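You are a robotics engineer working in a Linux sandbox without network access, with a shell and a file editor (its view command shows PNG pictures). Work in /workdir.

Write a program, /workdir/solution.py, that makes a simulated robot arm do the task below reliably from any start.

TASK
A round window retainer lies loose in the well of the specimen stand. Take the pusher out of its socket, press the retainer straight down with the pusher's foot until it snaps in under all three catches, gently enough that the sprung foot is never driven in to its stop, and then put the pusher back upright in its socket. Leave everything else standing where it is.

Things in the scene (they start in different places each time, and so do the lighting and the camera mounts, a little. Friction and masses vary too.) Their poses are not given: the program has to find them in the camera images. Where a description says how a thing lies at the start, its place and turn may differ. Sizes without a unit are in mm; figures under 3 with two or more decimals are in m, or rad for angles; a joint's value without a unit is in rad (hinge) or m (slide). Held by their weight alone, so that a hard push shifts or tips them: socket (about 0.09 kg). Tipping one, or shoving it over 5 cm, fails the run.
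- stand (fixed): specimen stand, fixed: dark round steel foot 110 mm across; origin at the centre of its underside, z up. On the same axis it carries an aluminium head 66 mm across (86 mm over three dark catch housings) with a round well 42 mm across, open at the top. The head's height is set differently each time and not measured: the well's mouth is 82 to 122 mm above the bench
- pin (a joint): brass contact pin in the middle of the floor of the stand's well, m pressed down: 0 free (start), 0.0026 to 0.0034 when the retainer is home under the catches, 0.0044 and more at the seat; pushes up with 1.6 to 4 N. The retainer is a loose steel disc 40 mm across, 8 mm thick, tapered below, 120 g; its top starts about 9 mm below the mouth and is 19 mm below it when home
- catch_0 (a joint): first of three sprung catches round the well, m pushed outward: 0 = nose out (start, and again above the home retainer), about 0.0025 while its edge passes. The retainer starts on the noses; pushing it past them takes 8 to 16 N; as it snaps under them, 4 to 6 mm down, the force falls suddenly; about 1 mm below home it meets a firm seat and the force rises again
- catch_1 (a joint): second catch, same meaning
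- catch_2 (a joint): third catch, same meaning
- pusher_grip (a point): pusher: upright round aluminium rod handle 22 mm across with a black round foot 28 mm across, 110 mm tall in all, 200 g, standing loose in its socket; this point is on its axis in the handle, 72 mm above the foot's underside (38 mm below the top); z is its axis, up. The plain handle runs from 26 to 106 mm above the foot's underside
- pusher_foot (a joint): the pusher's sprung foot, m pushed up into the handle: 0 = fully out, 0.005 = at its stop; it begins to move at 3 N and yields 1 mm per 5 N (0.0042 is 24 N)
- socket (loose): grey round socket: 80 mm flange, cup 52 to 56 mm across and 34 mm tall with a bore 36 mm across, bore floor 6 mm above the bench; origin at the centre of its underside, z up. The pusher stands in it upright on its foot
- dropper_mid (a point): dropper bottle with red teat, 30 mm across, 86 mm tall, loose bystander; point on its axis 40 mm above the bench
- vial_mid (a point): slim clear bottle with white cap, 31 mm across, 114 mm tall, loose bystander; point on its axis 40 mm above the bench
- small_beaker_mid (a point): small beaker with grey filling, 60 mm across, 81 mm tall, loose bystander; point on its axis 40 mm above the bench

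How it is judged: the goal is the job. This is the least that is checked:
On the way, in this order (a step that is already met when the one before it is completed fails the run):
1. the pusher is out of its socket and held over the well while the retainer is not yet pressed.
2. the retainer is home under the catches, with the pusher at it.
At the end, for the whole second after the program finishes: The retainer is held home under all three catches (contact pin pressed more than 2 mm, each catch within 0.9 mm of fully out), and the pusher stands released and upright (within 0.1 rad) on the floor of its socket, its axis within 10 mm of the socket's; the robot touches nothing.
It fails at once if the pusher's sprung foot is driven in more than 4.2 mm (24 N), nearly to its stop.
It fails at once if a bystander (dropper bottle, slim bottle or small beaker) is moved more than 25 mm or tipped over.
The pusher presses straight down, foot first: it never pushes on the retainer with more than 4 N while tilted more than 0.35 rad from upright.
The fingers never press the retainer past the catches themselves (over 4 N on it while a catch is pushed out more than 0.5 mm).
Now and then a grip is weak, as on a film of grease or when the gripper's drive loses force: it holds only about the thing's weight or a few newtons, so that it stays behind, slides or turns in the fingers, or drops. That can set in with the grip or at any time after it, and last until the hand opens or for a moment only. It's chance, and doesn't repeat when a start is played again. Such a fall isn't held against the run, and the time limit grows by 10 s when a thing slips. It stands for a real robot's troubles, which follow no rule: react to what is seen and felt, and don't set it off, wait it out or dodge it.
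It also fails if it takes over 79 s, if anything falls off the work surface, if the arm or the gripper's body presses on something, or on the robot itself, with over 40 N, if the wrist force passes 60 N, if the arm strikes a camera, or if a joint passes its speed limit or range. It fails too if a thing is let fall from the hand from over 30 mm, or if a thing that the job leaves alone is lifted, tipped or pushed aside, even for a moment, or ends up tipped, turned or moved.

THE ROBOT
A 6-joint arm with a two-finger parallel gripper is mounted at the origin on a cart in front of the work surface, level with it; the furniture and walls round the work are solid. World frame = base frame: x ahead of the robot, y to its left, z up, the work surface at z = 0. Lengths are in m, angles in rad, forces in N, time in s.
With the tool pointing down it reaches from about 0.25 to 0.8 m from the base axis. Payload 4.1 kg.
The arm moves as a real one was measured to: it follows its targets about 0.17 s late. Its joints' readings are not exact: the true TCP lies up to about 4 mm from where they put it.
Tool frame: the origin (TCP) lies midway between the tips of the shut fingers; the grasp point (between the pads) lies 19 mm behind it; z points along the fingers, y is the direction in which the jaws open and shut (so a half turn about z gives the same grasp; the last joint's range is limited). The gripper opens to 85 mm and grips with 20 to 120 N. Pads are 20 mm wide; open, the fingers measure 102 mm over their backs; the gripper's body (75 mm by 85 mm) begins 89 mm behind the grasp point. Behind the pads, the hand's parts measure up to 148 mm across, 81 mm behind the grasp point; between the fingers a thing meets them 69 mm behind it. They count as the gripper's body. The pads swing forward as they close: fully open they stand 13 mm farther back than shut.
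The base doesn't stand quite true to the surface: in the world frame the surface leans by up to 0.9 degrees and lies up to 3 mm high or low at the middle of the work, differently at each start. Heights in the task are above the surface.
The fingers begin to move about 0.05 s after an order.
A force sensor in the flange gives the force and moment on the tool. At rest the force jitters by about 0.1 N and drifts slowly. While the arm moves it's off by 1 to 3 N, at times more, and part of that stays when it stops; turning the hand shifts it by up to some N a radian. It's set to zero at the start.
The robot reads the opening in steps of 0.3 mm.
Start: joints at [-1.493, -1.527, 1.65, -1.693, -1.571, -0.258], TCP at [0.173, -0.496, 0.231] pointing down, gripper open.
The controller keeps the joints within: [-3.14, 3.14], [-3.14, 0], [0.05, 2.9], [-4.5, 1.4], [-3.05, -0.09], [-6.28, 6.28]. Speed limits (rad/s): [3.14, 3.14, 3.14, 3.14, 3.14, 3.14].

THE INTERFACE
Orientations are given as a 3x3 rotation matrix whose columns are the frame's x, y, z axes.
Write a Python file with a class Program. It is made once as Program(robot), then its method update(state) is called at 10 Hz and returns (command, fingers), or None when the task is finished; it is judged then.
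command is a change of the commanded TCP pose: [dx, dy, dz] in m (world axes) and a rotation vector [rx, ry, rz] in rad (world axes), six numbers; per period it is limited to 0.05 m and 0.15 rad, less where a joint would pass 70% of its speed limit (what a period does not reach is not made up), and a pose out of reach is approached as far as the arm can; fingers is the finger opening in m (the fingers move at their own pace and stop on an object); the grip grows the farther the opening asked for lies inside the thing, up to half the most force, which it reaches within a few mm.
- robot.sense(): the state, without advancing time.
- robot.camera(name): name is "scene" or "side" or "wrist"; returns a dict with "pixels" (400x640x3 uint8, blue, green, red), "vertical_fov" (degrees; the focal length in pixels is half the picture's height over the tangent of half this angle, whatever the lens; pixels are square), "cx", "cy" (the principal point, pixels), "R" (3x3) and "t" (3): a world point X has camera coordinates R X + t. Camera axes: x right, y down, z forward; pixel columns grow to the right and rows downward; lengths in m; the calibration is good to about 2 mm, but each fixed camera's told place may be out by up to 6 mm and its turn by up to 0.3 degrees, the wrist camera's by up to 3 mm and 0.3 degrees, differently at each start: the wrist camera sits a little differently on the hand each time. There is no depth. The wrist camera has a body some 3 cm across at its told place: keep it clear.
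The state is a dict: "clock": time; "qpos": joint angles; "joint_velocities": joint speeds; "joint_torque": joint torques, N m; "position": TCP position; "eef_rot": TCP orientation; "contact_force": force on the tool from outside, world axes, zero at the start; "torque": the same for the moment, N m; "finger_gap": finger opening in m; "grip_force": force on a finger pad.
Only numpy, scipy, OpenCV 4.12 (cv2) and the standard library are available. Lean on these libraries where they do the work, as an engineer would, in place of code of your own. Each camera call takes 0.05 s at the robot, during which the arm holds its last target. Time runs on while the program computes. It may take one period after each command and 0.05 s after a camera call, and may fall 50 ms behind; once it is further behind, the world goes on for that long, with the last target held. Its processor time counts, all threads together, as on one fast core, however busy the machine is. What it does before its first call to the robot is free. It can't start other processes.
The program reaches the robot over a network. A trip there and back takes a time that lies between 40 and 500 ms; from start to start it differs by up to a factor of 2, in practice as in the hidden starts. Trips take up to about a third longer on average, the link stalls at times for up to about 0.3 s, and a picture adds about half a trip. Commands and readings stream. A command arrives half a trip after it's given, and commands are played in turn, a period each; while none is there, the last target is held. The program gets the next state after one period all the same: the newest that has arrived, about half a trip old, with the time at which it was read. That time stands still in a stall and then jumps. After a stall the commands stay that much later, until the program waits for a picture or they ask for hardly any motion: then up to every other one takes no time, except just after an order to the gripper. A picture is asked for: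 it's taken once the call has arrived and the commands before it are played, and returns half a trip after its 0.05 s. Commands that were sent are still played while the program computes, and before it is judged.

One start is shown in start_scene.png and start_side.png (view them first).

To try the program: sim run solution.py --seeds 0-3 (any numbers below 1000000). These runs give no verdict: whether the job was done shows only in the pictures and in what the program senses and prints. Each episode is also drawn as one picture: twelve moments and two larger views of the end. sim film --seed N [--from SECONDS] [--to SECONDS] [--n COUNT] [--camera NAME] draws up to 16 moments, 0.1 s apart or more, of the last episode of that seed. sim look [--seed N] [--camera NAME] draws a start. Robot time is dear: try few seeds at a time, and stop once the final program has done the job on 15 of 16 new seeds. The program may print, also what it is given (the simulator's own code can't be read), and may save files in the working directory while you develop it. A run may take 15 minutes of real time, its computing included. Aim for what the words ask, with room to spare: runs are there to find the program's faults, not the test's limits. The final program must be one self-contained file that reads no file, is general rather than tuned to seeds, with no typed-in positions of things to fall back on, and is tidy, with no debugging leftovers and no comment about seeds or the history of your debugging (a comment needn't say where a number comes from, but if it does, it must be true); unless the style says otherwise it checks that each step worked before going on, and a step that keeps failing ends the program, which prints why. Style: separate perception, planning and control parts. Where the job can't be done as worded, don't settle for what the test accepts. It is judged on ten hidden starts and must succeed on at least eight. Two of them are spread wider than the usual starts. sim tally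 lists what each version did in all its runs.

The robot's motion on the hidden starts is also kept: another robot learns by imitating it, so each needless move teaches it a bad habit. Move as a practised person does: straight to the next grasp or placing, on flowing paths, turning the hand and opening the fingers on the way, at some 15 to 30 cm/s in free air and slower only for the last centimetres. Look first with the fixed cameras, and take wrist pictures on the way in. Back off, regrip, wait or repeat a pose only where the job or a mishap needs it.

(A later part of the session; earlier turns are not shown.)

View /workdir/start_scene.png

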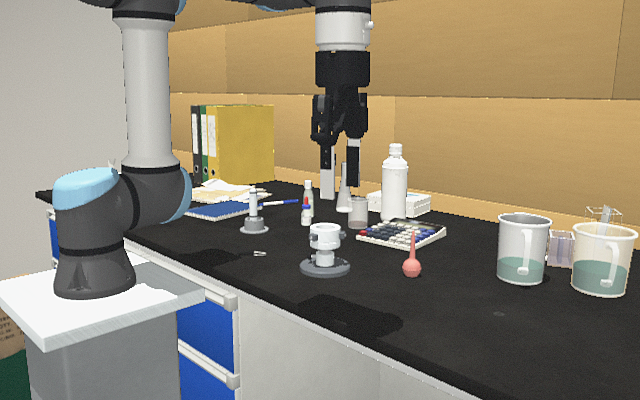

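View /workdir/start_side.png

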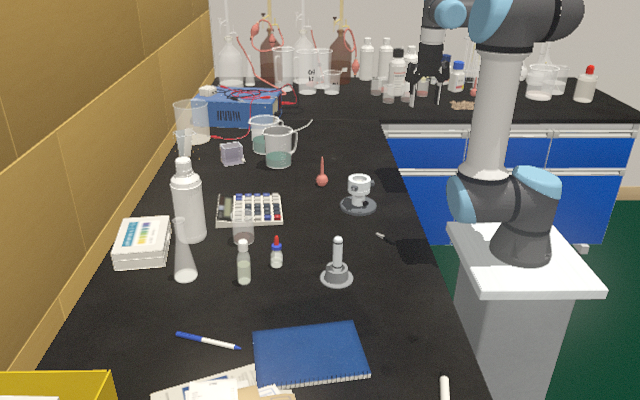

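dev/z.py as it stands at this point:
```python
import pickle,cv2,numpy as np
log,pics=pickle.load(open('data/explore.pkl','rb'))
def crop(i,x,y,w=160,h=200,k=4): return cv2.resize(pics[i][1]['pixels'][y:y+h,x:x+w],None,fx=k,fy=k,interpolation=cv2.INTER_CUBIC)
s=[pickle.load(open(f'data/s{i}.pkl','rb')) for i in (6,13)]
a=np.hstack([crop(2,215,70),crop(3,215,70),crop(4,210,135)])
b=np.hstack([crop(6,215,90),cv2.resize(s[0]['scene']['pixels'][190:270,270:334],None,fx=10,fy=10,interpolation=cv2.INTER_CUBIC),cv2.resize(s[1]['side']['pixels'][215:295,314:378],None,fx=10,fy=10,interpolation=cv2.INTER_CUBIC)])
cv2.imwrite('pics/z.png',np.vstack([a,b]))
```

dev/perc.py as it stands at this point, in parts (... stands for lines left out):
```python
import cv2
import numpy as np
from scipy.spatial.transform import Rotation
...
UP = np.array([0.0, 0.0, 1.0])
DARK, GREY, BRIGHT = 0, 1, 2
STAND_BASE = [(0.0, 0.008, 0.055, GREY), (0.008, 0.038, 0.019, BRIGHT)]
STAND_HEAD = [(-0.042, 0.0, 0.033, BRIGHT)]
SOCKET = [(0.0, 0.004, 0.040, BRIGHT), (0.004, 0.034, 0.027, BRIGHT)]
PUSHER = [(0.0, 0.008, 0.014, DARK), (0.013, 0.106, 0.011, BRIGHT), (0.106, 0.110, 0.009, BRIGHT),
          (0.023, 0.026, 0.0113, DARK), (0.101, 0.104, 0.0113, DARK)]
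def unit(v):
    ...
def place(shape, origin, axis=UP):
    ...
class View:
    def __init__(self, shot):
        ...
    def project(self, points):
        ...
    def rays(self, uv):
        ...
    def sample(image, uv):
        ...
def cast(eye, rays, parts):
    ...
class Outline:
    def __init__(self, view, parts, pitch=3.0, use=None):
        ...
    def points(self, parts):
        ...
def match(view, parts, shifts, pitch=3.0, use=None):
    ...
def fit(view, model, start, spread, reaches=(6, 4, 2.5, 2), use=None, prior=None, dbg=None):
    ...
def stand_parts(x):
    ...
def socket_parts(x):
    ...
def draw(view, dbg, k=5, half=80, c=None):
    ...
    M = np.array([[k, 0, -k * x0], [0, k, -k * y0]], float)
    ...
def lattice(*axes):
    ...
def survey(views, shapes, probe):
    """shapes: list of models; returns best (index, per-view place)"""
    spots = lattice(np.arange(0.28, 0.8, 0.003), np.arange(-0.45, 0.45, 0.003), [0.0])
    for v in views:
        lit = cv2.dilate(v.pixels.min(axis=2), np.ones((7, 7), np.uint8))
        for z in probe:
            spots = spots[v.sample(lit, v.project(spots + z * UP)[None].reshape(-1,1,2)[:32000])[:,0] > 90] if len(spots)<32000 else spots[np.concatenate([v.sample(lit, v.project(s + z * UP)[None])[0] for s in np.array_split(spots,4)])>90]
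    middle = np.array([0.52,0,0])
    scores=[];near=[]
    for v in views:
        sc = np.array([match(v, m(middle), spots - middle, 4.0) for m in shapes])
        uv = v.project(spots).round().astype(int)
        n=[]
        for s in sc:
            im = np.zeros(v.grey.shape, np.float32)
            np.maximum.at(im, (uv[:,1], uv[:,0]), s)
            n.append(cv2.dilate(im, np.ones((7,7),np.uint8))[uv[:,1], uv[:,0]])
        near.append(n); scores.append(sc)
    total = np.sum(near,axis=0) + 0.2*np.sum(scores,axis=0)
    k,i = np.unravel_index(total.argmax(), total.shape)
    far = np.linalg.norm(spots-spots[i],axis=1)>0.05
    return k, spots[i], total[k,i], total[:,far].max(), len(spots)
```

```bash
cd /workdir; cat > dev/v0.py <<'E'
import sys; sys.path.insert(0,'/workdir/dev')
E
cp dev/perc.py dev/v0.py; cat >> dev/v0.py <<'E'
import pickle,time
def plan(points, speeds, radii, v0=0., v1=0., acc=0.7):
    pts=[points[0][None]]; cap=[[speeds[0]]]
    def line(a,b,v):
        n=int(np.linalg.norm(b-a)/0.001)+2
        if np.linalg.norm(b-a)>1e-6: pts.append(np.linspace(a,b,n+1)[1:]); cap.append([v]*n)
    at=points[0]
    for i in range(1,len(points)-1):
        c=points[i]; r1,r2=radii[i-1]
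        a=c+unit(at-c)*min(r1,np.linalg.norm(at-c)); b=c+unit(points[i+1]-c)*min(r2,np.linalg.norm(points[i+1]-c))
        line(at,a,speeds[i-1]); u=np.linspace(0,1,41)[1:,None]
        pts.append((1-u)**2*a+2*u*(1-u)*c+u*u*b); cap.append([max(speeds[i-1],speeds[i])]*40); at=b
    line(at,points[-1],speeds[-1])
    P=np.vstack(pts); v=np.concatenate(cap).astype(float); d=np.diff(P,axis=0); ds=np.linalg.norm(d,axis=1)+1e-12
    k=np.linalg.norm(np.diff(d/ds[:,None],axis=0),axis=1)/ds[1:]
    v[1:-1]=np.minimum(v[1:-1],np.sqrt(1.5*acc/(k+1e-6))); v[0]=v0; v[-1]=v1
    s=np.r_[0,np.cumsum(ds)]
    v=np.sqrt(np.min(v**2+2*acc*np.abs(s[:,None]-s),axis=1))
    t=np.r_[0,np.cumsum(2*ds/(v[1:]+v[:-1]))]
    T=np.linspace(0,t[-1],int(np.ceil(t[-1]/0.1))+1)[1:]
    return np.column_stack([np.interp(T,t,P[:,j]) for j in range(3)])
class Program:
    def __init__(s, robot):
        s.r=robot; s.g=s.run(); s.log=[]; s.pics=[]; s.tag=''
    def update(s, st):
        s.st=st
        try: c=next(s.g)
        except StopIteration:
            pickle.dump((s.log,s.pics),open('/workdir/data/v0_%d.pkl'%time.time_ns(),'wb')); return None
        s.log.append((st,s.p.copy(),s.tag,s.f)); return c,s.f
    def to(s,p):
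        d=p-s.p; s.p=p.copy(); yield np.r_[d,0,0,0]
    def go(s,pts,sp,rad=(),**k):
        for p in plan([s.p]+pts,sp,rad,**k): yield from s.to(p)
    def wait(s,n):
        for i in range(n): yield np.zeros(6)
    def pic(s,n='wrist'):
        c=s.r.camera(n); s.pics.append((n,c,s.r.sense(),s.tag)); return View(c)
    def run(s):
        s.p=np.array(s.st['position']);s.R=np.array(s.st['eef_rot']);s.f=0.05
        V=[s.pic('side'),s.pic('scene')]; s.pic()
        H=[.088,.102,.116]
        a=survey(V,[socket_parts],(.02,.06,.09)); b=survey(V,[lambda p,h=h:stand_parts(np.r_[p,h]) for h in H],(.03,.05,.075))
        P=a[1]; S=b[1]; h=np.mean([fit(v,stand_parts,np.r_[S,H[b[0]]],[.01]*4,(5,3,2))[0][3] for v in V]); M=S+h*UP
        print(P,M)
        yield from s.go([P+.16*UP],[.28])
        v=s.pic(); g=lattice(*[np.arange(-.025,.0251,.002)]*2,[0]); P=P+g[match(v,socket_parts(P),g).argmax()]
        P,q=fit(v,socket_parts,P,[.01,.01,.005]); print(P,q)
        G=P+(.059)*UP
        yield from s.go([G+.07*UP,G],[.2,.15],[(.03,.02)])
        s.tag='close'; yield from s.wait(2); s.f=0.01; yield from s.wait(10); s.pic()
        s.tag='carry';Z=M[2]+.035+.053
        yield from s.go([np.r_[G[:2],Z+.02],np.r_[M[:2],Z+.02],np.r_[M[:2],Z]],[.2,.25,.15],[(.04,.06),(.06,.02)])
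        v=s.pic(); m=lambda x:np.vstack([place(STAND_HEAD,x),place(PUSHER,s.p-.053*UP)])
        M=M+g[match(v,m(M),g,use=1).argmax()]; M,q=fit(v,m,M,[.01,.01,.005],use=1); print(M,q)
        yield from s.go([M+(.053+.008)*UP],[.1]); yield from s.wait(3); s.pic()
        s.tag='press'; f0=s.st['contact_force'][2]; zmin=s.p[2]-.04; zc=None
        while True:
            f=s.st['contact_force'][2]-f0; z=s.st['position'][2]
            if zc is None and f>4: zc=z+(f-3)/5000
            if zc is not None and zc-z-max(0,f-3)/5000>.009 and f>14 or z<zmin+.001: break
            yield from s.to(np.r_[s.p[:2],min(s.p[2],max(zmin,s.p[2]-.0008,z-(19-max(f,3))/5000))])
        yield from s.wait(4); s.pic(); s.tag='back'
        yield from s.go([np.r_[s.p[:2],Z]],[.15]); s.pic()
        yield from s.go([np.r_[s.p[:2],Z+.02],np.r_[G[:2],Z+.02],G+.06*UP],[.2,.25,.2],[(.02,.06),(.06,.05)]); s.pic()
        s.tag='put'
        yield from s.go([G+.004*UP],[.1]); yield from s.go([G-.001*UP],[.008]); yield from s.wait(5)
        s.f=.05; yield from s.wait(6); yield from s.go([G+.09*UP],[.2]); s.pic()
E
sed -i 's/uv = v.project(spots).round().astype(int)/uv = np.clip(v.project(spots).round().astype(int),0,[639,399])/; s/0.8, 0.003), np.arange(-0.45, 0.45, 0.003)/0.8, 0.004), np.arange(-0.45, 0.45, 0.004)/' dev/v0.py
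sim run dev/v0.py --seeds 0-2; ls data
cat > dev/show0.py <<'E'
import pickle,cv2,numpy as np,glob
np.set_printoptions(precision=2,suppress=True,linewidth=200)
rows=[]
for k,fn in enumerate(sorted(glob.glob('data/v0_*'))):
    log,pics=pickle.load(open(fn,'rb'))
    rows.append(np.hstack([cv2.resize(c['pixels'][110:350,220:380],None,fx=2,fy=2,interpolation=cv2.INTER_CUBIC) for n,c,s,t in pics[4:10]]))
    print(fn)
    for st,p,tag,f in log:
        if tag=='press' or k==0 and tag: print(tag,round(st['clock'],2),round(p[2]*1000,2),st['position']*1000,st['contact_force'],round(st['finger_gap']*1000,1),round(st['grip_force'],1))
cv2.imwrite('pics/z.png',np.vstack(rows))
E
python3 dev/show0.py
```

View /workdir/pics/z.png

```text
seed 0: ran (24.52 s, 0.14 s of it while the program computed)
  peaks (forces smoothed over 0.04 s; joint_speed as a share of its limit): {'wrist_N': 13.13, 'joint_speed': 0.24}
  printed:
    [0.516 0.21  0.   ] [ 0.472      -0.206       0.07811599]
    [0.51698529 0.20668322 0.00567329] 0.9226190476190477
    [ 0.46815959 -0.20462535  0.08176129] 0.8627450980392157
seed 1: ran (25.04 s, 0.12 s of it while the program computed)
  peaks (forces smoothed over 0.04 s; joint_speed as a share of its limit): {'wrist_N': 13.14, 'joint_speed': 0.18}
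  printed:
    [ 0.512 -0.198  0.   ] [0.472      0.05       0.10321481]
    [ 0.5150446  -0.18939587 -0.00327619] 0.9873417721518988
    [0.47575054 0.0581827  0.10074853] 0.7155963302752294
seed 2: ran (30.02 s, 0.15 s of it while the program computed)
  peaks (forces smoothed over 0.04 s; joint_speed as a share of its limit): {'wrist_N': 13.14, 'joint_speed': 0.23}
  printed:
    [0.512 0.122 0.   ] [ 0.46       -0.114       0.08693015]
    [0.50236983 0.11362585 0.00129791] 0.7321428571428571
    [ 0.44871136 -0.12430733  0.08252194] 0.8673469387755102
seed 0 drawn, picture: /workdir/pics/film_20_0.png
seed 1 drawn, picture: /workdir/pics/film_20_1.png
seed 2 drawn, picture: /workdir/pics/film_20_2.png
3 run
explore.pkl
log1.txt
s0.pkl
s1.pkl
s10.pkl
s11.pkl
s12.pkl
s13.pkl
s14.pkl
s15.pkl
s2.pkl
s3.pkl
s4.pkl
s5.pkl
s6.pkl
s7.pkl
s8.pkl
s9.pkl
v0_1799216609606610960.pkl
v0_1799216611506892003.pkl
v0_1799216661608100245.pkl
data/v0_1799216609606610960.pkl
close 5.35 64.67 [517.21 206.75  91.14] [-0.08  0.46  0.97] 49.9 0.0
close 5.45 64.67 [517.08 206.7   79.02] [-0.5  -0.08  0.05] 49.9 0.0
close 5.55 64.67 [516.94 206.67  70.78] [-0.11  0.38  0.42] 49.9 0.0
close 5.66 64.67 [516.92 206.66  66.53] [-0.03  0.18 -0.31] 49.9 0.0
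close 5.76 64.67 [516.94 206.67  65.24] [ 0.06 -0.12 -0.1 ] 49.6 0.0
close 5.85 64.67 [516.96 206.68  64.87] [-0.1   0.12 -0.17] 36.7 0.0
close 5.95 64.67 [517.07 206.7   64.79] [ 1.08 -0.38 -0.87] 21.6 5.0
close 6.06 64.67 [517.07 206.69  64.87] [-0.92 -0.17  2.95] 19.6 59.9
close 6.15 64.67 [517.08 206.68  64.87] [-0.7  -0.3   2.72] 19.6 59.9
close 6.26 64.67 [517.07 206.68  64.87] [-0.96 -0.08  2.83] 19.6 59.9
close 6.35 64.67 [517.07 206.68  64.87] [-0.92 -0.04  3.09] 19.6 59.9
close 6.45 64.67 [517.07 206.69  64.87] [-1.07 -0.1   2.87] 19.6 59.9
carry 6.56 68.08 [517.07 206.69  64.87] [-0.91 -0.36  2.69] 19.6 59.9
carry 6.92 78.22 [517.07 206.68  64.87] [-1.02  0.09  2.63] 19.6 59.9
carry 7.03 95.13 [517.07 206.69  64.89] [-0.65 -0.1   2.37] 19.6 59.9
carry 7.12 114.8 [516.86 206.67  65.65] [-0.27  0.47 -2.17] 19.6 59.4
carry 7.22 134.47 [516.72 206.64  70.46] [ 0.01  0.45 -3.21] 19.6 59.4
carry 7.32 154.42 [516.78 206.64  79.77] [ 0.06  0.1  -3.05] 19.6 59.4
carry 7.42 170.64 [517.01 206.68  96.36] [-0.94  0.68 -2.97] 19.6 59.4
carry 7.52 181.39 [517.22 206.71 113.07] [ 0.12  0.39 -2.54] 19.6 59.4
carry 7.62 185.8 [517.31 206.5  132.33] [-0.06  0.63 -2.7 ] 19.6 59.4
carry 7.72 186.12 [517.04 203.46 152.5 ] [-0.83  1.88 -2.71] 19.6 59.4
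carry 7.82 186.12 [516.16 195.3  166.7 ] [ 0.2   1.74 -1.74] 19.6 59.4
carry 7.92 186.12 [514.5  179.28 177.5 ] [-0.31  3.15 -0.78] 19.6 59.4
carry 8.03 186.12 [512.04 156.09 183.33] [-0.22  1.   -2.45] 19.6 59.4
carry 8.12 186.12 [509.49 132.56 185.21] [-1.06  0.85 -1.27] 19.6 59.4
carry 8.22 186.12 [507.1  110.43 185.79] [-1.11  1.15 -1.5 ] 19.6 59.4
carry 8.32 186.12 [504.2   84.07 185.97] [-0.12 -1.57 -0.98] 19.6 59.4
carry 8.43 186.12 [501.55  59.68 186.02] [-0.21 -0.03 -1.36] 19.6 59.4
carry 8.53 186.12 [498.88  35.28 186.02] [-0.68  1.32 -2.67] 19.6 59.4
carry 8.62 186.12 [496.22  10.87 186.01] [-0.37 -1.08 -2.83] 19.6 59.4
carry 8.72 186.12 [493.82 -11.52 186.05] [ 0.27 -0.   -0.88] 19.6 59.4
carry 8.82 186.12 [490.91 -37.95 186.  ] [-0.27  0.9  -3.54] 19.6 59.4
carry 8.93 185.78 [488.25 -62.36 186.  ] [-0.89  0.21 -1.09] 19.6 59.4
carry 9.03 183.1 [485.59 -86.77 186.  ] [-0.47 -0.12 -1.24] 19.6 59.4
carry 9.12 177.23 [ 482.94 -111.19  185.99] [ 0.05  0.52 -0.95] 19.6 59.4
carry 9.22 169.47 [ 480.28 -135.6   185.87] [-1.05  0.04 -2.55] 19.6 59.4
carry 9.32 166.12 [ 477.69 -159.48  184.86] [ 0.37  0.29 -1.72] 19.6 59.4
carry 9.43 162.99 [ 475.3  -180.34  181.7 ] [-0.58 -0.45 -0.51] 19.6 59.4
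carry 9.78 154.44 [ 471.95 -205.27  166.75] [-0.29 -0.33 -2.01] 19.6 59.4
carry 9.88 145.89 [ 471.93 -205.72  166.2 ] [-0.08 -0.27 -1.65] 19.6 59.4
carry 9.98 142.76 [ 471.81 -205.86  165.14] [-0.42 -0.04 -1.2 ] 19.6 59.4
carry 10.08 142.76 [ 471.24 -205.72  161.26] [ 0.16  0.92 -1.14] 19.6 59.4
carry 10.19 142.76 [ 470.   -205.28  153.81] [-0.18  0.85 -1.49] 19.6 59.4
carry 10.29 142.76 [ 468.88 -204.83  147.54] [-0.09 -0.37 -2.  ] 19.6 59.4
press 10.38 141.96 [ 468.37 -204.66  144.49] [-0.51  0.09 -1.82] 19.6 59.4
press 10.76 141.16 [ 468.07 -204.55  142.63] [-0.28  0.14 -1.52] 19.6 59.4
press 10.86 140.36 [ 468.08 -204.55  142.62] [-0.05  0.38 -1.35] 19.6 59.4
press 10.96 139.56 [ 468.09 -204.56  142.39] [-0.    0.41 -1.77] 19.6 59.4
press 11.07 138.76 [ 468.08 -204.56  141.75] [-0.04  0.47 -1.85] 19.6 59.4
press 11.17 137.96 [ 468.08 -204.56  141.01] [-0.82  0.21 -1.94] 19.6 59.4
press 11.26 137.16 [ 468.08 -204.56  140.3 ] [-0.75 -0.29 -1.86] 19.6 59.4
press 11.36 136.36 [ 468.07 -204.56  139.5 ] [-0.93  0.16 -2.07] 19.6 59.4
press 11.47 135.56 [ 468.08 -204.55  138.63] [-0.79  0.15 -2.37] 19.6 59.4
press 11.56 134.76 [ 468.07 -204.55  137.9 ] [-0.58  0.12 -1.67] 19.6 59.4
press 11.67 133.96 [ 468.08 -204.55  137.04] [-0.58 -0.06 -1.59] 19.6 59.4
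press 11.76 133.16 [ 468.07 -204.55  136.3 ] [-0.26  0.09 -1.5 ] 19.6 59.4
press 11.86 132.36 [ 468.07 -204.55  135.5 ] [-0.1   0.32 -1.55] 19.6 59.4
press 11.97 131.56 [ 468.07 -204.56  134.64] [ 0.2   0.35 -2.03] 19.6 59.4
press 12.07 130.76 [ 468.07 -204.56  133.84] [ 0.46 -0.27 -2.01] 19.6 59.4
press 12.16 129.96 [ 468.07 -204.55  133.1 ] [ 0.07  0.42 -1.95] 19.6 59.4
press 12.26 129.16 [ 468.07 -204.55  132.3 ] [-0.05  0.59 -1.8 ] 19.6 59.4
press 12.36 128.36 [ 468.07 -204.55  131.5 ] [-0.14  0.48 -1.92] 19.6 59.4
press 12.47 127.56 [ 468.07 -204.55  130.64] [-0.4   0.77 -1.54] 19.6 59.4
press 12.56 126.76 [ 468.07 -204.55  129.9 ] [-0.14  0.6  -1.62] 19.6 59.4
press 12.66 125.96 [ 468.07 -204.56  129.11] [ 0.35  0.52 -1.22] 19.6 59.4
press 12.76 125.16 [ 468.07 -204.55  128.3 ] [-0.07  0.45 -1.32] 19.6 59.4
press 12.87 124.36 [ 468.09 -204.58  127.47] [-0.39  0.44  0.64] 19.6 59.5
press 12.97 124.24 [ 468.16 -204.65  126.88] [-1.02  0.51  3.97] 19.6 60.0
press 13.06 123.85 [ 468.21 -204.7   126.28] [-1.02  0.76  5.  ] 19.6 60.2
press 13.17 123.42 [ 468.3  -204.76  125.55] [-1.15  1.1   6.53] 19.6 60.2
press 13.26 122.94 [ 468.35 -204.78  125.08] [-0.91  0.68  6.48] 19.6 60.2
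press 13.36 122.69 [ 468.37 -204.8   124.73] [-1.4   0.81  6.97] 19.6 60.2
press 13.46 122.37 [ 468.39 -204.8   124.36] [-1.66  1.01  7.19] 19.6 60.2
press 13.57 121.98 [ 468.4  -204.82  123.93] [-1.97  1.07  7.47] 19.6 60.2
press 13.66 121.65 [ 468.41 -204.81  123.58] [-1.29  0.56  7.54] 19.6 60.2
press 13.76 121.29 [ 468.41 -204.81  123.25] [-1.33  0.83  7.38] 19.6 60.3
press 13.86 120.96 [ 468.41 -204.81  122.91] [-1.65  0.83  7.4 ] 19.6 60.3
press 13.96 120.16 [ 468.21 -204.64  122.22] [-1.56  0.25 -1.09] 19.6 59.5
press 14.06 119.36 [ 468.12 -204.59  121.65] [-0.83  0.77  0.42] 19.6 59.5
press 14.17 118.56 [ 468.15 -204.62  121.31] [-0.87  0.91  0.93] 19.6 59.5
press 14.26 117.76 [ 468.16 -204.62  120.88] [-0.87  0.43  0.35] 19.6 59.5
press 14.36 116.96 [ 468.13 -204.62  120.15] [-0.61  0.09 -1.17] 19.6 59.6
press 14.46 116.16 [ 468.1  -204.58  119.33] [-0.24 -0.3  -1.04] 19.6 59.6
press 14.57 115.36 [ 468.13 -204.64  118.53] [-0.51 -0.59  0.49] 19.6 59.6
press 14.66 114.65 [ 468.15 -204.66  117.85] [-0.83 -0.24  0.05] 19.6 59.6
press 14.76 114.51 [ 468.22 -204.71  117.2 ] [-1.05  0.46  3.69] 19.6 60.1
press 14.86 114.5 [ 468.28 -204.76  116.59] [-1.95  0.8   6.7 ] 19.6 60.4
press 14.96 114.47 [ 468.35 -204.81  116.  ] [-2.31  1.6   9.57] 19.6 60.8
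press 15.06 114.41 [ 468.43 -204.86  115.59] [-2.51  1.95 11.3 ] 19.6 61.0
press 15.17 114.41 [ 468.46 -204.9   115.4 ] [-3.01  1.66 12.32] 19.6 61.1
press 15.26 114.41 [ 468.47 -204.9   115.34] [-3.01  1.57 12.55] 19.6 61.1
press 15.36 114.41 [ 468.48 -204.91  115.3 ] [-2.83  1.48 12.66] 19.6 61.1
press 15.46 114.41 [ 468.48 -204.91  115.26] [-2.77  1.74 13.1 ] 19.6 61.2
back 15.57 117.46 [ 468.48 -204.91  115.25] [-2.9   1.71 12.86] 19.6 61.2
back 15.93 126.57 [ 468.48 -204.91  115.25] [-2.7   1.74 13.13] 19.6 61.2
back 16.03 140.26 [ 468.48 -204.91  115.26] [-2.84  1.49 12.87] 19.6 61.2
back 16.14 153.96 [ 468.39 -204.82  116.17] [-1.4   1.09  7.16] 19.6 60.6
back 16.24 163.07 [ 468.1  -204.58  119.89] [-0.15 -0.08 -2.79] 19.6 59.5
back 16.33 166.12 [ 468.02 -204.53  127.58] [-0.43  0.14 -2.44] 19.6 59.4
back 16.44 169.39 [ 468.18 -204.64  140.44] [-0.83 -0.49 -2.4 ] 19.6 59.4
back 16.81 177.04 [ 468.15 -204.62  165.08] [-0.45  0.54 -2.6 ] 19.6 59.5
back 16.91 182.94 [ 468.1  -204.58  165.7 ] [ 0.24 -0.06 -2.48] 19.6 59.5
back 17.01 185.71 [ 468.08 -204.35  166.82] [ 0.07 -0.82 -2.61] 19.6 59.5
back 17.11 186.12 [ 468.27 -202.43  170.47] [-0.36 -0.44 -1.43] 19.6 59.5
back 17.22 186.12 [ 469.36 -194.52  176.64] [-0.4  -1.52 -2.44] 19.6 59.5
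back 17.32 186.12 [ 471.34 -179.7   181.54] [-0.85 -1.05 -1.83] 19.6 59.5
back 17.42 186.12 [ 473.94 -159.41  184.34] [-0.91 -0.44 -3.13] 19.6 59.5
back 17.52 186.12 [ 476.74 -136.56  185.46] [-0.15  0.97 -3.41] 19.6 59.5
back 17.61 186.12 [ 479.39 -114.86  185.84] [-0.14  1.12 -2.43] 19.6 59.5
back 17.71 186.12 [482.24 -90.91 185.95] [-1.64  0.01 -2.  ] 19.6 59.5
back 17.81 186.12 [485.09 -66.86 185.98] [-0.25 -0.48 -1.91] 19.6 59.5
back 17.92 186.12 [488.19 -40.79 185.99] [ 0.15  1.   -1.82] 19.6 59.5
back 18.01 186.12 [490.81 -18.73 186.  ] [-0.58  0.32 -2.47] 19.6 59.5
back 18.11 186.12 [493.66   5.34 185.94] [-0.63 -0.08 -2.49] 19.6 59.5
back 18.22 186.12 [496.76  31.41 186.  ] [-1.2  -1.72 -2.14] 19.6 59.5
back 18.31 186.0 [499.38  53.48 186.03] [-0.45 -0.85 -1.7 ] 19.6 59.5
back 18.42 181.98 [502.47  79.56 186.04] [-1.34  0.06 -1.18] 19.6 59.5
back 18.51 171.18 [505.09 101.63 186.05] [-0.71 -0.08 -2.14] 19.6 59.5
back 18.61 154.16 [507.96 125.71 186.03] [-1.05  0.88 -2.43] 19.6 59.5
back 18.71 137.9 [510.87 149.66 184.86] [-0.06  0.46 -1.17] 19.6 59.5
back 18.81 127.99 [513.51 171.83 180.  ] [ 0.68  2.12 -0.66] 19.6 59.5
back 18.91 124.67 [515.47 189.14 169.56] [ 0.8   0.57 -1.2 ] 19.6 59.5
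put 19.01 121.95 [516.49 199.67 155.02] [-0.63  0.26 -2.42] 19.6 59.5
put 19.38 114.25 [516.8  206.55 125.58] [-0.97 -0.13 -2.68] 19.6 59.5
put 19.48 105.46 [516.85 206.64 124.8 ] [-0.55  0.19 -2.26] 19.6 59.5
put 19.57 96.67 [516.92 206.67 123.84] [ 0.25  0.37 -1.32] 19.6 59.5
put 19.68 87.89 [516.98 206.69 119.9 ] [-0.5   0.55 -1.16] 19.6 59.5
put 19.77 79.1 [517.01 206.7  113.92] [-0.3   0.17 -1.31] 19.6 59.5
put 19.88 71.39 [516.99 206.69 105.9 ] [-1.18 -0.26 -2.29] 19.6 59.5
put 19.98 68.67 [516.97 206.69  97.35] [-0.24 -0.46 -1.49] 19.6 59.5
put 20.08 68.32 [516.96 206.68  87.89] [-0.31  0.67 -2.54] 19.6 59.5
put 20.18 67.96 [516.93 206.68  80.19] [ 0.15 -0.26 -1.19] 19.6 59.5
put 20.27 67.24 [516.82 206.66  73.63] [ 0.02 -0.63 -2.53] 19.6 59.5
put 20.38 66.53 [516.79 206.65  69.96] [-0.07 -0.33 -1.93] 19.6 59.5
put 20.48 65.82 [516.81 206.66  68.68] [ 0.35 -0.08 -1.76] 19.6 59.5
put 20.58 65.1 [516.85 206.66  67.83] [ 0.36  0.19 -1.65] 19.6 59.5
put 20.68 64.39 [516.86 206.67  67.17] [ 0.46  0.04 -2.07] 19.6 59.5
put 20.78 64.03 [516.86 206.67  66.39] [-0.13  0.07 -1.67] 19.6 59.5
put 20.88 63.67 [516.86 206.67  65.75] [ 0.1  -0.17 -1.44] 19.6 59.5
put 20.98 63.67 [516.91 206.67  65.05] [-1.66 -0.41  2.7 ] 19.6 60.0
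put 21.08 63.67 [517.   206.68  64.66] [-1.95 -0.5   4.11] 19.6 60.2
put 21.18 63.67 [517.04 206.69  64.36] [-2.69 -0.37  5.82] 19.6 60.3
put 21.28 63.67 [517.07 206.7   64.15] [-2.8   0.07  6.82] 19.6 60.5
put 21.38 63.67 [517.09 206.7   64.1 ] [-2.93 -0.35  7.43] 19.6 60.5
put 21.48 63.67 [517.09 206.7   64.06] [-2.87 -0.18  7.21] 19.6 60.5
put 21.57 63.67 [517.1  206.7   64.06] [-2.73 -0.14  7.17] 19.6 60.5
put 21.68 63.67 [517.1  206.7   64.06] [-2.94 -0.42  6.88] 19.6 60.5
put 21.78 63.67 [517.   206.69  63.75] [0.12 0.55 0.45] 34.5 0.0
put 21.88 63.67 [516.99 206.68  63.69] [-0.19  0.29  0.01] 48.3 0.0
put 21.98 63.67 [516.98 206.68  63.68] [-0.14  0.62  0.53] 49.9 0.0
put 22.07 66.68 [516.98 206.68  63.68] [-0.22  0.57  0.31] 49.9 0.0
put 22.18 75.68 [516.98 206.68  63.68] [-0.17  0.73  0.31] 49.9 0.0
put 22.28 90.68 [516.98 206.68  63.69] [0.07 0.57 0.2 ] 49.9 0.0
put 22.38 109.17 [516.92 206.67  64.54] [0.14 1.09 0.01] 49.9 0.0
put 22.48 127.67 [516.86 206.65  68.41] [ 0.03  0.19 -1.07] 49.9 0.0
put 22.58 142.67 [516.91 206.66  78.17] [-0.9   0.12 -1.01] 49.9 0.0
put 22.68 151.67 [517.08 206.69  92.27] [-0.59 -0.32 -0.74] 49.9 0.0
put 22.77 154.67 [517.28 206.72 107.79] [-0.24 -0.34 -0.84] 49.9 0.0
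data/v0_1799216611506892003.pkl
press 9.32 161.71 [475.19  57.28 164.91] [ 0.03  0.98 -2.35] 20.0 59.7
press 9.78 160.91 [475.62  58.2  161.6 ] [ 0.43  0.2  -1.74] 20.0 59.7
press 9.88 160.11 [475.63  58.2  161.59] [ 0.19  0.28 -1.45] 20.0 59.7
press 9.98 159.31 [475.63  58.2  161.59] [ 0.17  0.53 -1.44] 20.0 59.7
press 10.08 158.51 [475.64  58.2  161.52] [ 0.45  0.19 -1.22] 20.0 59.7
press 10.18 157.91 [475.64  58.2  161.11] [ 0.4   0.46 -1.13] 20.0 59.7
press 10.28 157.24 [475.64  58.2  160.44] [ 0.59 -0.04 -1.68] 20.0 59.7
press 10.38 156.48 [475.63  58.2  159.68] [ 0.5   0.06 -1.5 ] 20.0 59.7
press 10.48 155.7 [475.63  58.2  158.9 ] [ 0.57  0.34 -1.15] 20.0 59.7
press 10.58 155.01 [475.63  58.2  158.21] [ 0.56  0.43 -1.59] 20.0 59.7
press 10.68 154.33 [475.63  58.2  157.53] [ 0.22  0.1  -1.62] 20.0 59.7
press 10.78 153.62 [475.63  58.2  156.82] [ 0.6   0.74 -1.85] 20.0 59.7
press 10.88 152.87 [475.63  58.2  156.07] [ 1.02  0.15 -1.54] 20.0 59.7
press 10.98 152.14 [475.63  58.2  155.34] [ 0.6   0.33 -1.63] 20.0 59.7
press 11.08 151.45 [475.63  58.2  154.65] [ 0.24  0.64 -1.24] 20.0 59.7
press 11.18 150.74 [475.63  58.2  153.94] [ 0.57  0.37 -1.78] 20.0 59.7
press 11.28 150.02 [475.63  58.2  153.22] [ 0.54 -0.05 -1.79] 20.0 59.7
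press 11.38 149.29 [475.63  58.2  152.49] [ 0.82  0.18 -1.65] 20.0 59.7
press 11.48 148.57 [475.62  58.2  151.77] [ 0.6  -0.07 -1.63] 20.0 59.7
press 11.58 147.87 [475.62  58.2  151.07] [ 0.88  0.13 -1.71] 20.0 59.7
press 11.68 147.16 [475.63  58.2  150.36] [ 0.36 -0.37 -2.13] 20.0 59.7
press 11.78 146.43 [475.63  58.2  149.63] [ 0.44 -0.05 -2.34] 20.0 59.7
press 11.88 145.71 [475.62  58.2  148.91] [ 0.18  0.02 -1.99] 20.0 59.7
press 11.98 145.0 [475.62  58.2  148.2 ] [ 0.58 -0.44 -2.06] 20.0 59.7
press 12.08 144.28 [475.62  58.2  147.48] [ 0.55 -0.44 -2.01] 20.0 59.7
press 12.18 143.57 [475.62  58.2  146.77] [ 0.34 -0.16 -1.85] 20.0 59.7
press 12.28 142.85 [475.62  58.2  146.05] [ 0.32  0.05 -1.68] 20.0 59.7
press 12.38 142.13 [475.63  58.2  145.33] [ 0.23 -0.19 -1.79] 20.0 59.7
press 12.48 141.42 [475.62  58.2  144.62] [-0.17  0.08 -1.12] 20.0 59.7
press 12.58 140.7 [475.63  58.2  143.9 ] [ 0.19  0.55 -1.43] 20.0 59.7
press 12.68 140.13 [475.65  58.19 143.23] [-0.46  0.43  1.14] 20.0 59.8
press 12.78 140.13 [475.74  58.18 142.7 ] [-1.84  0.63  3.95] 20.0 60.1
press 12.88 139.85 [475.79  58.16 142.11] [-1.49  0.45  5.36] 20.0 60.3
press 12.98 139.37 [475.87  58.16 141.5 ] [-1.03  0.26  6.01] 20.0 60.3
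press 13.08 139.05 [475.94  58.15 140.97] [-1.29  0.61  7.03] 20.0 60.4
press 13.18 138.78 [475.97  58.15 140.68] [-1.25  0.47  7.18] 20.0 60.4
press 13.28 138.64 [475.98  58.14 140.44] [-1.07  0.69  7.62] 20.0 60.4
press 13.38 138.4 [476.01  58.14 140.12] [-1.22  0.82  8.04] 20.0 60.5
press 13.48 138.13 [476.02  58.14 139.78] [-1.2   0.34  8.39] 20.0 60.5
press 13.58 137.9 [476.04  58.13 139.51] [-1.55  0.4   8.61] 20.0 60.5
press 13.68 137.66 [476.05  58.13 139.3 ] [-0.96  0.6   8.49] 20.0 60.5
press 13.78 137.5 [476.06  58.13 139.09] [-1.26  0.71  8.7 ] 20.0 60.5
press 13.88 137.27 [476.06  58.13 138.86] [-1.11  0.6   8.7 ] 20.0 60.5
press 13.98 137.1 [476.07  58.13 138.62] [-1.24  0.9   9.02] 20.0 60.5
press 14.08 136.88 [476.07  58.13 138.4 ] [-1.22  0.96  9.06] 20.0 60.5
press 14.18 136.67 [476.07  58.13 138.19] [-0.81  0.6   9.07] 20.0 60.6
press 14.28 136.4 [476.06  58.13 137.97] [-1.32  1.02  8.77] 20.0 60.6
press 14.38 135.99 [476.05  58.13 137.76] [-1.57  0.62  7.81] 20.0 60.6
press 14.48 135.19 [475.65  58.2  136.99] [-0.32  0.81 -2.37] 20.0 59.6
press 14.58 134.39 [475.62  58.2  136.67] [-0.23  0.69 -2.06] 20.0 59.6
press 14.68 133.59 [475.62  58.2  136.41] [ 0.09  0.7  -1.83] 20.0 59.6
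press 14.78 132.85 [475.63  58.2  136.05] [ 0.21  0.37 -1.62] 20.0 59.6
press 14.88 132.27 [475.63  58.2  135.47] [ 0.29  0.76 -1.72] 20.0 59.6
press 14.98 131.55 [475.62  58.2  134.75] [ 0.16  0.67 -1.6 ] 20.0 59.6
press 15.08 130.86 [475.67  58.18 134.06] [-0.35 -0.01  0.14] 20.0 59.6
press 15.18 130.46 [475.7   58.18 133.36] [-0.68  0.03  2.17] 20.0 60.0
press 15.28 130.34 [475.77  58.17 132.85] [-1.63  0.31  4.11] 20.0 60.3
press 15.38 130.34 [475.86  58.16 132.32] [-1.43  0.16  7.07] 20.0 60.5
press 15.48 130.34 [475.94  58.15 131.8 ] [-2.3   0.24  9.39] 20.0 60.8
press 15.58 130.25 [476.01  58.14 131.4 ] [-2.88 -0.09 10.87] 20.0 60.9
press 15.68 130.25 [476.06  58.13 131.2 ] [-2.94  0.61 11.75] 20.0 61.0
press 15.78 130.25 [476.08  58.12 131.11] [-3.42  0.42 11.95] 20.0 61.1
press 15.88 130.25 [476.08  58.12 131.08] [-3.37  0.51 12.4 ] 20.0 61.1
press 15.98 130.25 [476.08  58.13 131.04] [-3.4   0.59 12.59] 20.0 61.1
data/v0_1799216661608100245.pkl
press 9.39 142.72 [ 449.16 -123.72  144.94] [ 0.2  -0.32 -1.73] 20.0 59.7
press 9.74 141.92 [ 448.61 -124.23  143.39] [ 0.04 -0.45 -1.51] 20.0 59.7
press 9.84 141.12 [ 448.61 -124.24  143.36] [-0.21 -0.61 -1.29] 20.0 59.7
press 9.94 140.32 [ 448.62 -124.24  143.06] [-0.24 -0.8  -1.52] 20.0 59.7
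press 10.04 139.52 [ 448.61 -124.24  142.44] [-0.31 -0.07 -1.31] 20.0 59.7
press 10.14 138.72 [ 448.6  -124.24  141.69] [ 0.1  -0.31 -2.08] 20.0 59.7
press 10.24 137.92 [ 448.6  -124.24  140.91] [ 0.02 -0.74 -1.75] 20.0 59.7
press 10.34 137.12 [ 448.6  -124.23  140.11] [-0.06 -0.45 -1.69] 20.0 59.7
press 10.44 136.32 [ 448.6  -124.24  139.32] [ 0.43 -0.51 -1.89] 20.0 59.7
press 10.54 135.52 [ 448.6  -124.24  138.52] [-0.08 -0.54 -2.13] 20.0 59.7
press 10.64 134.72 [ 448.6  -124.23  137.72] [ 0.2  -0.43 -2.05] 20.0 59.7
press 10.74 133.92 [ 448.6  -124.23  136.92] [ 0.23 -0.04 -2.14] 20.0 59.7
press 10.84 133.12 [ 448.6  -124.23  136.12] [ 0.05 -0.8  -1.98] 20.0 59.7
press 10.94 132.32 [ 448.6  -124.23  135.32] [ 0.15 -0.73 -2.06] 20.0 59.7
press 11.04 131.52 [ 448.6  -124.23  134.52] [ 0.29 -0.56 -1.8 ] 20.0 59.7
press 11.14 130.72 [ 448.6  -124.23  133.72] [ 0.33 -0.53 -2.08] 20.0 59.7
press 11.24 129.92 [ 448.6  -124.23  132.92] [ 0.03 -0.58 -1.44] 20.0 59.7
press 11.34 129.12 [ 448.6  -124.23  132.12] [-0.01 -0.53 -1.81] 20.0 59.7
press 11.44 128.32 [ 448.6  -124.23  131.32] [-0.15 -0.88 -1.67] 20.0 59.7
press 11.54 127.52 [ 448.6  -124.23  130.52] [-0.   -0.72 -1.55] 20.0 59.7
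press 11.64 126.72 [ 448.63 -124.26  129.77] [-0.51  0.19 -0.07] 20.0 59.9
press 11.74 126.42 [ 448.73 -124.33  129.16] [-0.96  0.    3.58] 20.0 60.3
press 11.84 126.11 [ 448.83 -124.41  128.52] [-0.51 -0.2   5.21] 20.0 60.5
press 11.94 125.72 [ 448.91 -124.46  127.85] [-0.45 -0.42  6.61] 20.0 60.6
press 12.04 125.21 [ 448.95 -124.49  127.3 ] [-0.44 -0.51  6.83] 20.0 60.7
press 12.14 124.82 [ 448.98 -124.5   126.91] [-0.35 -0.07  6.84] 20.0 60.7
press 12.24 124.58 [ 449.   -124.53  126.56] [-0.22 -0.31  7.36] 20.0 60.8
press 12.34 124.25 [ 449.02 -124.54  126.16] [-0.24 -0.42  7.68] 20.0 60.9
press 12.44 123.86 [ 449.04 -124.55  125.76] [-0.02 -0.55  7.81] 20.0 60.9
press 12.54 123.58 [ 449.05 -124.57  125.42] [-0.33 -0.47  8.09] 20.0 60.9
press 12.64 123.34 [ 449.06 -124.58  125.12] [-0.66 -0.87  8.41] 20.0 61.0
press 12.74 122.96 [ 449.07 -124.58  124.78] [-0.17 -0.58  8.18] 20.0 61.0
press 12.84 122.58 [ 449.08 -124.59  124.45] [ 0.11 -0.61  7.93] 20.0 61.0
press 12.94 121.78 [ 448.9  -124.43  123.91] [-0.04 -0.59 -1.52] 20.0 60.0
press 13.04 120.98 [ 448.6  -124.24  123.16] [ 0.29 -0.24 -1.89] 20.0 59.9
press 13.14 120.18 [ 448.6  -124.23  122.77] [ 0.22 -0.4  -1.73] 20.0 59.9
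press 13.24 119.38 [ 448.61 -124.24  122.24] [-0.25 -0.4  -2.01] 20.0 59.9
press 13.34 118.58 [ 448.6  -124.25  121.54] [ 0.08 -0.61 -1.21] 20.0 59.9
press 13.44 117.78 [ 448.63 -124.28  120.83] [-0.26 -0.78 -0.57] 20.0 60.0
press 13.54 116.98 [ 448.65 -124.31  120.09] [-1.01 -0.42  0.31] 20.0 60.1
press 13.64 116.76 [ 448.71 -124.36  119.43] [-1.17  0.15  3.93] 20.0 60.5
press 13.74 116.56 [ 448.81 -124.44  118.81] [-1.71 -0.05  6.03] 20.0 60.8
press 13.84 116.44 [ 448.9  -124.54  118.2 ] [-1.69 -0.2   8.5 ] 20.0 61.2
press 13.94 116.12 [ 448.96 -124.62  117.74] [-1.58 -0.25  9.17] 20.0 61.7
press 14.04 115.84 [ 448.99 -124.64  117.43] [-1.79 -0.08  9.3 ] 20.0 62.2
press 14.14 115.76 [ 449.   -124.65  117.23] [-1.65  0.    9.94] 20.0 62.5
press 14.24 115.45 [ 449.02 -124.66  117.01] [-1.68 -0.11  9.5 ] 20.0 62.9
press 14.34 115.15 [ 449.04 -124.66  116.75] [-1.51  0.19  9.25] 20.0 63.3
press 14.44 115.08 [ 449.04 -124.66  116.54] [-1.36 -0.16  9.94] 20.0 63.6
press 14.54 114.84 [ 449.05 -124.67  116.35] [-1.9  -0.17  9.76] 20.0 63.9
press 14.64 114.63 [ 449.07 -124.68  116.09] [-1.36  0.22  9.97] 20.0 64.3
press 14.74 114.46 [ 449.08 -124.68  115.89] [-1.21 -0.06 10.12] 20.0 64.7
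press 14.84 114.22 [ 449.09 -124.68  115.72] [-1.33 -0.44  9.77] 20.0 64.9
press 14.94 114.05 [ 449.09 -124.69  115.52] [-1.16 -0.38  9.91] 20.0 65.2
press 15.04 113.94 [ 449.1  -124.69  115.33] [-1.36 -0.27 10.32] 20.0 65.6
press 15.14 113.77 [ 449.11 -124.7   115.14] [-1.13 -0.06 10.42] 20.0 65.9
press 15.24 113.56 [ 449.12 -124.7   114.94] [-1.44 -0.24 10.35] 20.0 66.2
press 15.34 113.41 [ 449.13 -124.7   114.79] [-1.27 -0.21 10.38] 20.0 66.5
press 15.44 113.34 [ 449.14 -124.7   114.65] [-0.93 -0.   10.73] 20.0 66.7
press 15.54 113.17 [ 449.15 -124.71  114.48] [-1.4  -0.07 10.73] 20.0 67.0
press 15.64 113.08 [ 449.16 -124.71  114.31] [-1.27 -0.09 11.12] 20.0 67.3
press 15.74 112.89 [ 449.17 -124.71  114.19] [-1.07 -0.01 10.79] 20.0 67.5
press 15.84 112.8 [ 449.18 -124.71  114.06] [-1.2  -0.12 10.96] 20.0 67.7
press 15.94 112.7 [ 449.18 -124.71  113.94] [-1.11  0.15 11.05] 20.0 67.9
press 16.04 112.58 [ 449.19 -124.72  113.81] [-1.35 -0.07 11.11] 20.0 68.1
press 16.14 112.49 [ 449.2  -124.71  113.68] [-1.06  0.11 11.31] 20.0 68.4
press 16.24 112.38 [ 449.2  -124.72  113.58] [-0.91 -0.1  11.3 ] 20.0 68.5
press 16.34 112.27 [ 449.21 -124.71  113.47] [-1.1  -0.38 11.27] 20.0 68.7
press 16.44 112.1 [ 449.21 -124.72  113.36] [-0.91 -0.06 10.97] 20.0 68.9
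press 16.54 112.05 [ 449.22 -124.72  113.26] [-0.96 -0.29 11.18] 20.0 69.1
press 16.64 111.97 [ 449.22 -124.72  113.16] [-0.79 -0.13 11.3 ] 20.0 69.3
press 16.74 111.87 [ 449.22 -124.72  113.04] [-0.65 -0.31 11.44] 20.0 69.5
press 16.84 111.7 [ 449.23 -124.72  112.93] [-0.91 -0.33 11.16] 20.0 69.7
press 16.94 111.68 [ 449.23 -124.72  112.84] [-0.82 -0.21 11.46] 20.0 69.9
press 17.04 111.54 [ 449.23 -124.72  112.76] [-0.79 -0.47 11.2 ] 20.0 70.0
press 17.14 111.42 [ 449.24 -124.73  112.65] [-0.59 -0.15 11.13] 20.0 70.2
press 17.24 111.35 [ 449.24 -124.73  112.55] [-1.06 -0.36 11.28] 20.0 70.4
press 17.34 111.28 [ 449.24 -124.73  112.46] [-0.92 -0.25 11.39] 20.0 70.6
press 17.44 111.08 [ 449.25 -124.73  112.35] [-1.05 -0.55 10.93] 20.0 70.8
press 17.54 111.02 [ 449.25 -124.73  112.25] [-0.75 -0.36 11.15] 20.0 71.0
press 17.64 110.96 [ 449.25 -124.73  112.17] [-1.04 -0.47 11.24] 20.0 71.2
press 17.74 110.85 [ 449.26 -124.73  112.05] [-0.66 -0.67 11.26] 20.0 71.4
press 17.84 110.76 [ 449.26 -124.73  111.94] [-0.93 -0.26 11.39] 20.0 71.6
press 17.94 110.67 [ 449.26 -124.73  111.85] [-0.89 -0.43 11.35] 20.0 71.8
press 18.04 110.57 [ 449.26 -124.74  111.77] [-1.13 -0.74 11.27] 20.0 71.9
press 18.14 110.55 [ 449.27 -124.74  111.68] [-0.88 -0.34 11.61] 20.0 72.1
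press 18.24 110.5 [ 449.26 -124.74  111.59] [-0.52 -0.04 11.79] 20.0 72.3
press 18.34 110.36 [ 449.27 -124.74  111.5 ] [-0.49 -0.18 11.55] 20.0 72.5
press 18.44 110.36 [ 449.27 -124.74  111.43] [-0.71 -0.32 12.05] 20.0 72.6
press 18.54 110.31 [ 449.27 -124.74  111.38] [-1.01 -0.35 11.92] 20.0 72.7
press 18.64 110.2 [ 449.27 -124.74  111.31] [-0.76  0.05 11.77] 20.0 72.9
press 18.74 110.18 [ 449.28 -124.75  111.24] [-0.72  0.02 11.98] 20.0 73.0
press 18.84 110.08 [ 449.28 -124.75  111.2 ] [-0.59 -0.23 11.68] 20.0 73.1
press 18.94 110.04 [ 449.27 -124.74  111.13] [-0.72 -0.01 11.85] 20.0 73.2
press 19.04 110.02 [ 449.28 -124.75  111.07] [-0.65 -0.29 12.01] 20.0 73.3
press 19.14 109.91 [ 449.28 -124.75  111.01] [-0.95 -0.2  11.75] 20.0 73.4
press 19.24 109.91 [ 449.28 -124.75  110.95] [-0.96 -0.26 12.12] 20.0 73.5
press 19.34 109.83 [ 449.27 -124.74  110.9 ] [-0.67 -0.17 11.94] 20.0 73.5
press 19.44 109.73 [ 449.28 -124.75  110.84] [-0.45 -0.27 11.71] 20.0 73.5
press 19.54 109.68 [ 449.28 -124.75  110.79] [-0.69  0.34 11.75] 20.0 73.5
press 19.64 109.6 [ 449.28 -124.75  110.74] [-0.89  0.12 11.57] 20.0 73.5
press 19.74 109.55 [ 449.28 -124.75  110.66] [-1.06 -0.1  11.72] 20.0 73.4
press 19.84 109.06 [ 449.24 -124.7   110.5 ] [-0.25 -0.27 10.11] 20.0 73.1
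press 19.94 108.9 [ 449.23 -124.69  110.41] [-0.24  0.3   9.73] 20.0 73.0
press 20.04 108.8 [ 449.23 -124.68  110.34] [-0.18 -0.03  9.58] 20.0 73.0
press 20.14 108.56 [ 449.23 -124.68  110.11] [0.04 0.05 9.5 ] 20.0 73.0
press 20.24 108.23 [ 449.23 -124.67  109.84] [-0.39 -0.11  9.23] 20.0 72.9
press 20.34 108.08 [ 449.23 -124.67  109.66] [-0.36 -0.55  9.37] 20.0 72.9
press 20.44 107.93 [ 449.23 -124.67  109.48] [-0.3  -0.14  9.55] 20.0 72.9
press 20.54 107.57 [ 449.23 -124.67  109.22] [ 0.12 -0.3   9.01] 20.0 72.9
press 20.64 107.4 [ 449.23 -124.67  108.99] [-0.16 -0.27  9.3 ] 20.0 72.9
press 20.74 107.28 [ 449.24 -124.67  108.81] [-0.44 -0.36  9.64] 20.0 72.8
press 20.84 107.22 [ 449.25 -124.68  108.61] [-0.57 -0.42 10.36] 20.0 72.8
press 20.94 107.2 [ 449.26 -124.7   108.41] [-1.1  -0.07 11.25] 20.0 72.9
press 21.04 107.2 [ 449.28 -124.71  108.27] [-1.12  0.46 12.05] 20.0 73.1
press 21.14 107.14 [ 449.28 -124.72  108.18] [-1.16  0.51 12.11] 20.0 73.1
press 21.24 107.14 [ 449.28 -124.72  108.13] [-1.43  0.4  12.66] 20.0 73.2
press 21.34 107.14 [ 449.28 -124.72  108.11] [-1.4   0.25 12.7 ] 20.0 73.2
press 21.44 107.14 [ 449.29 -124.73  108.09] [-1.4   0.26 12.53] 20.0 73.2
press 21.54 107.14 [ 449.29 -124.73  108.06] [-1.16  0.68 12.94] 20.0 73.2
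```

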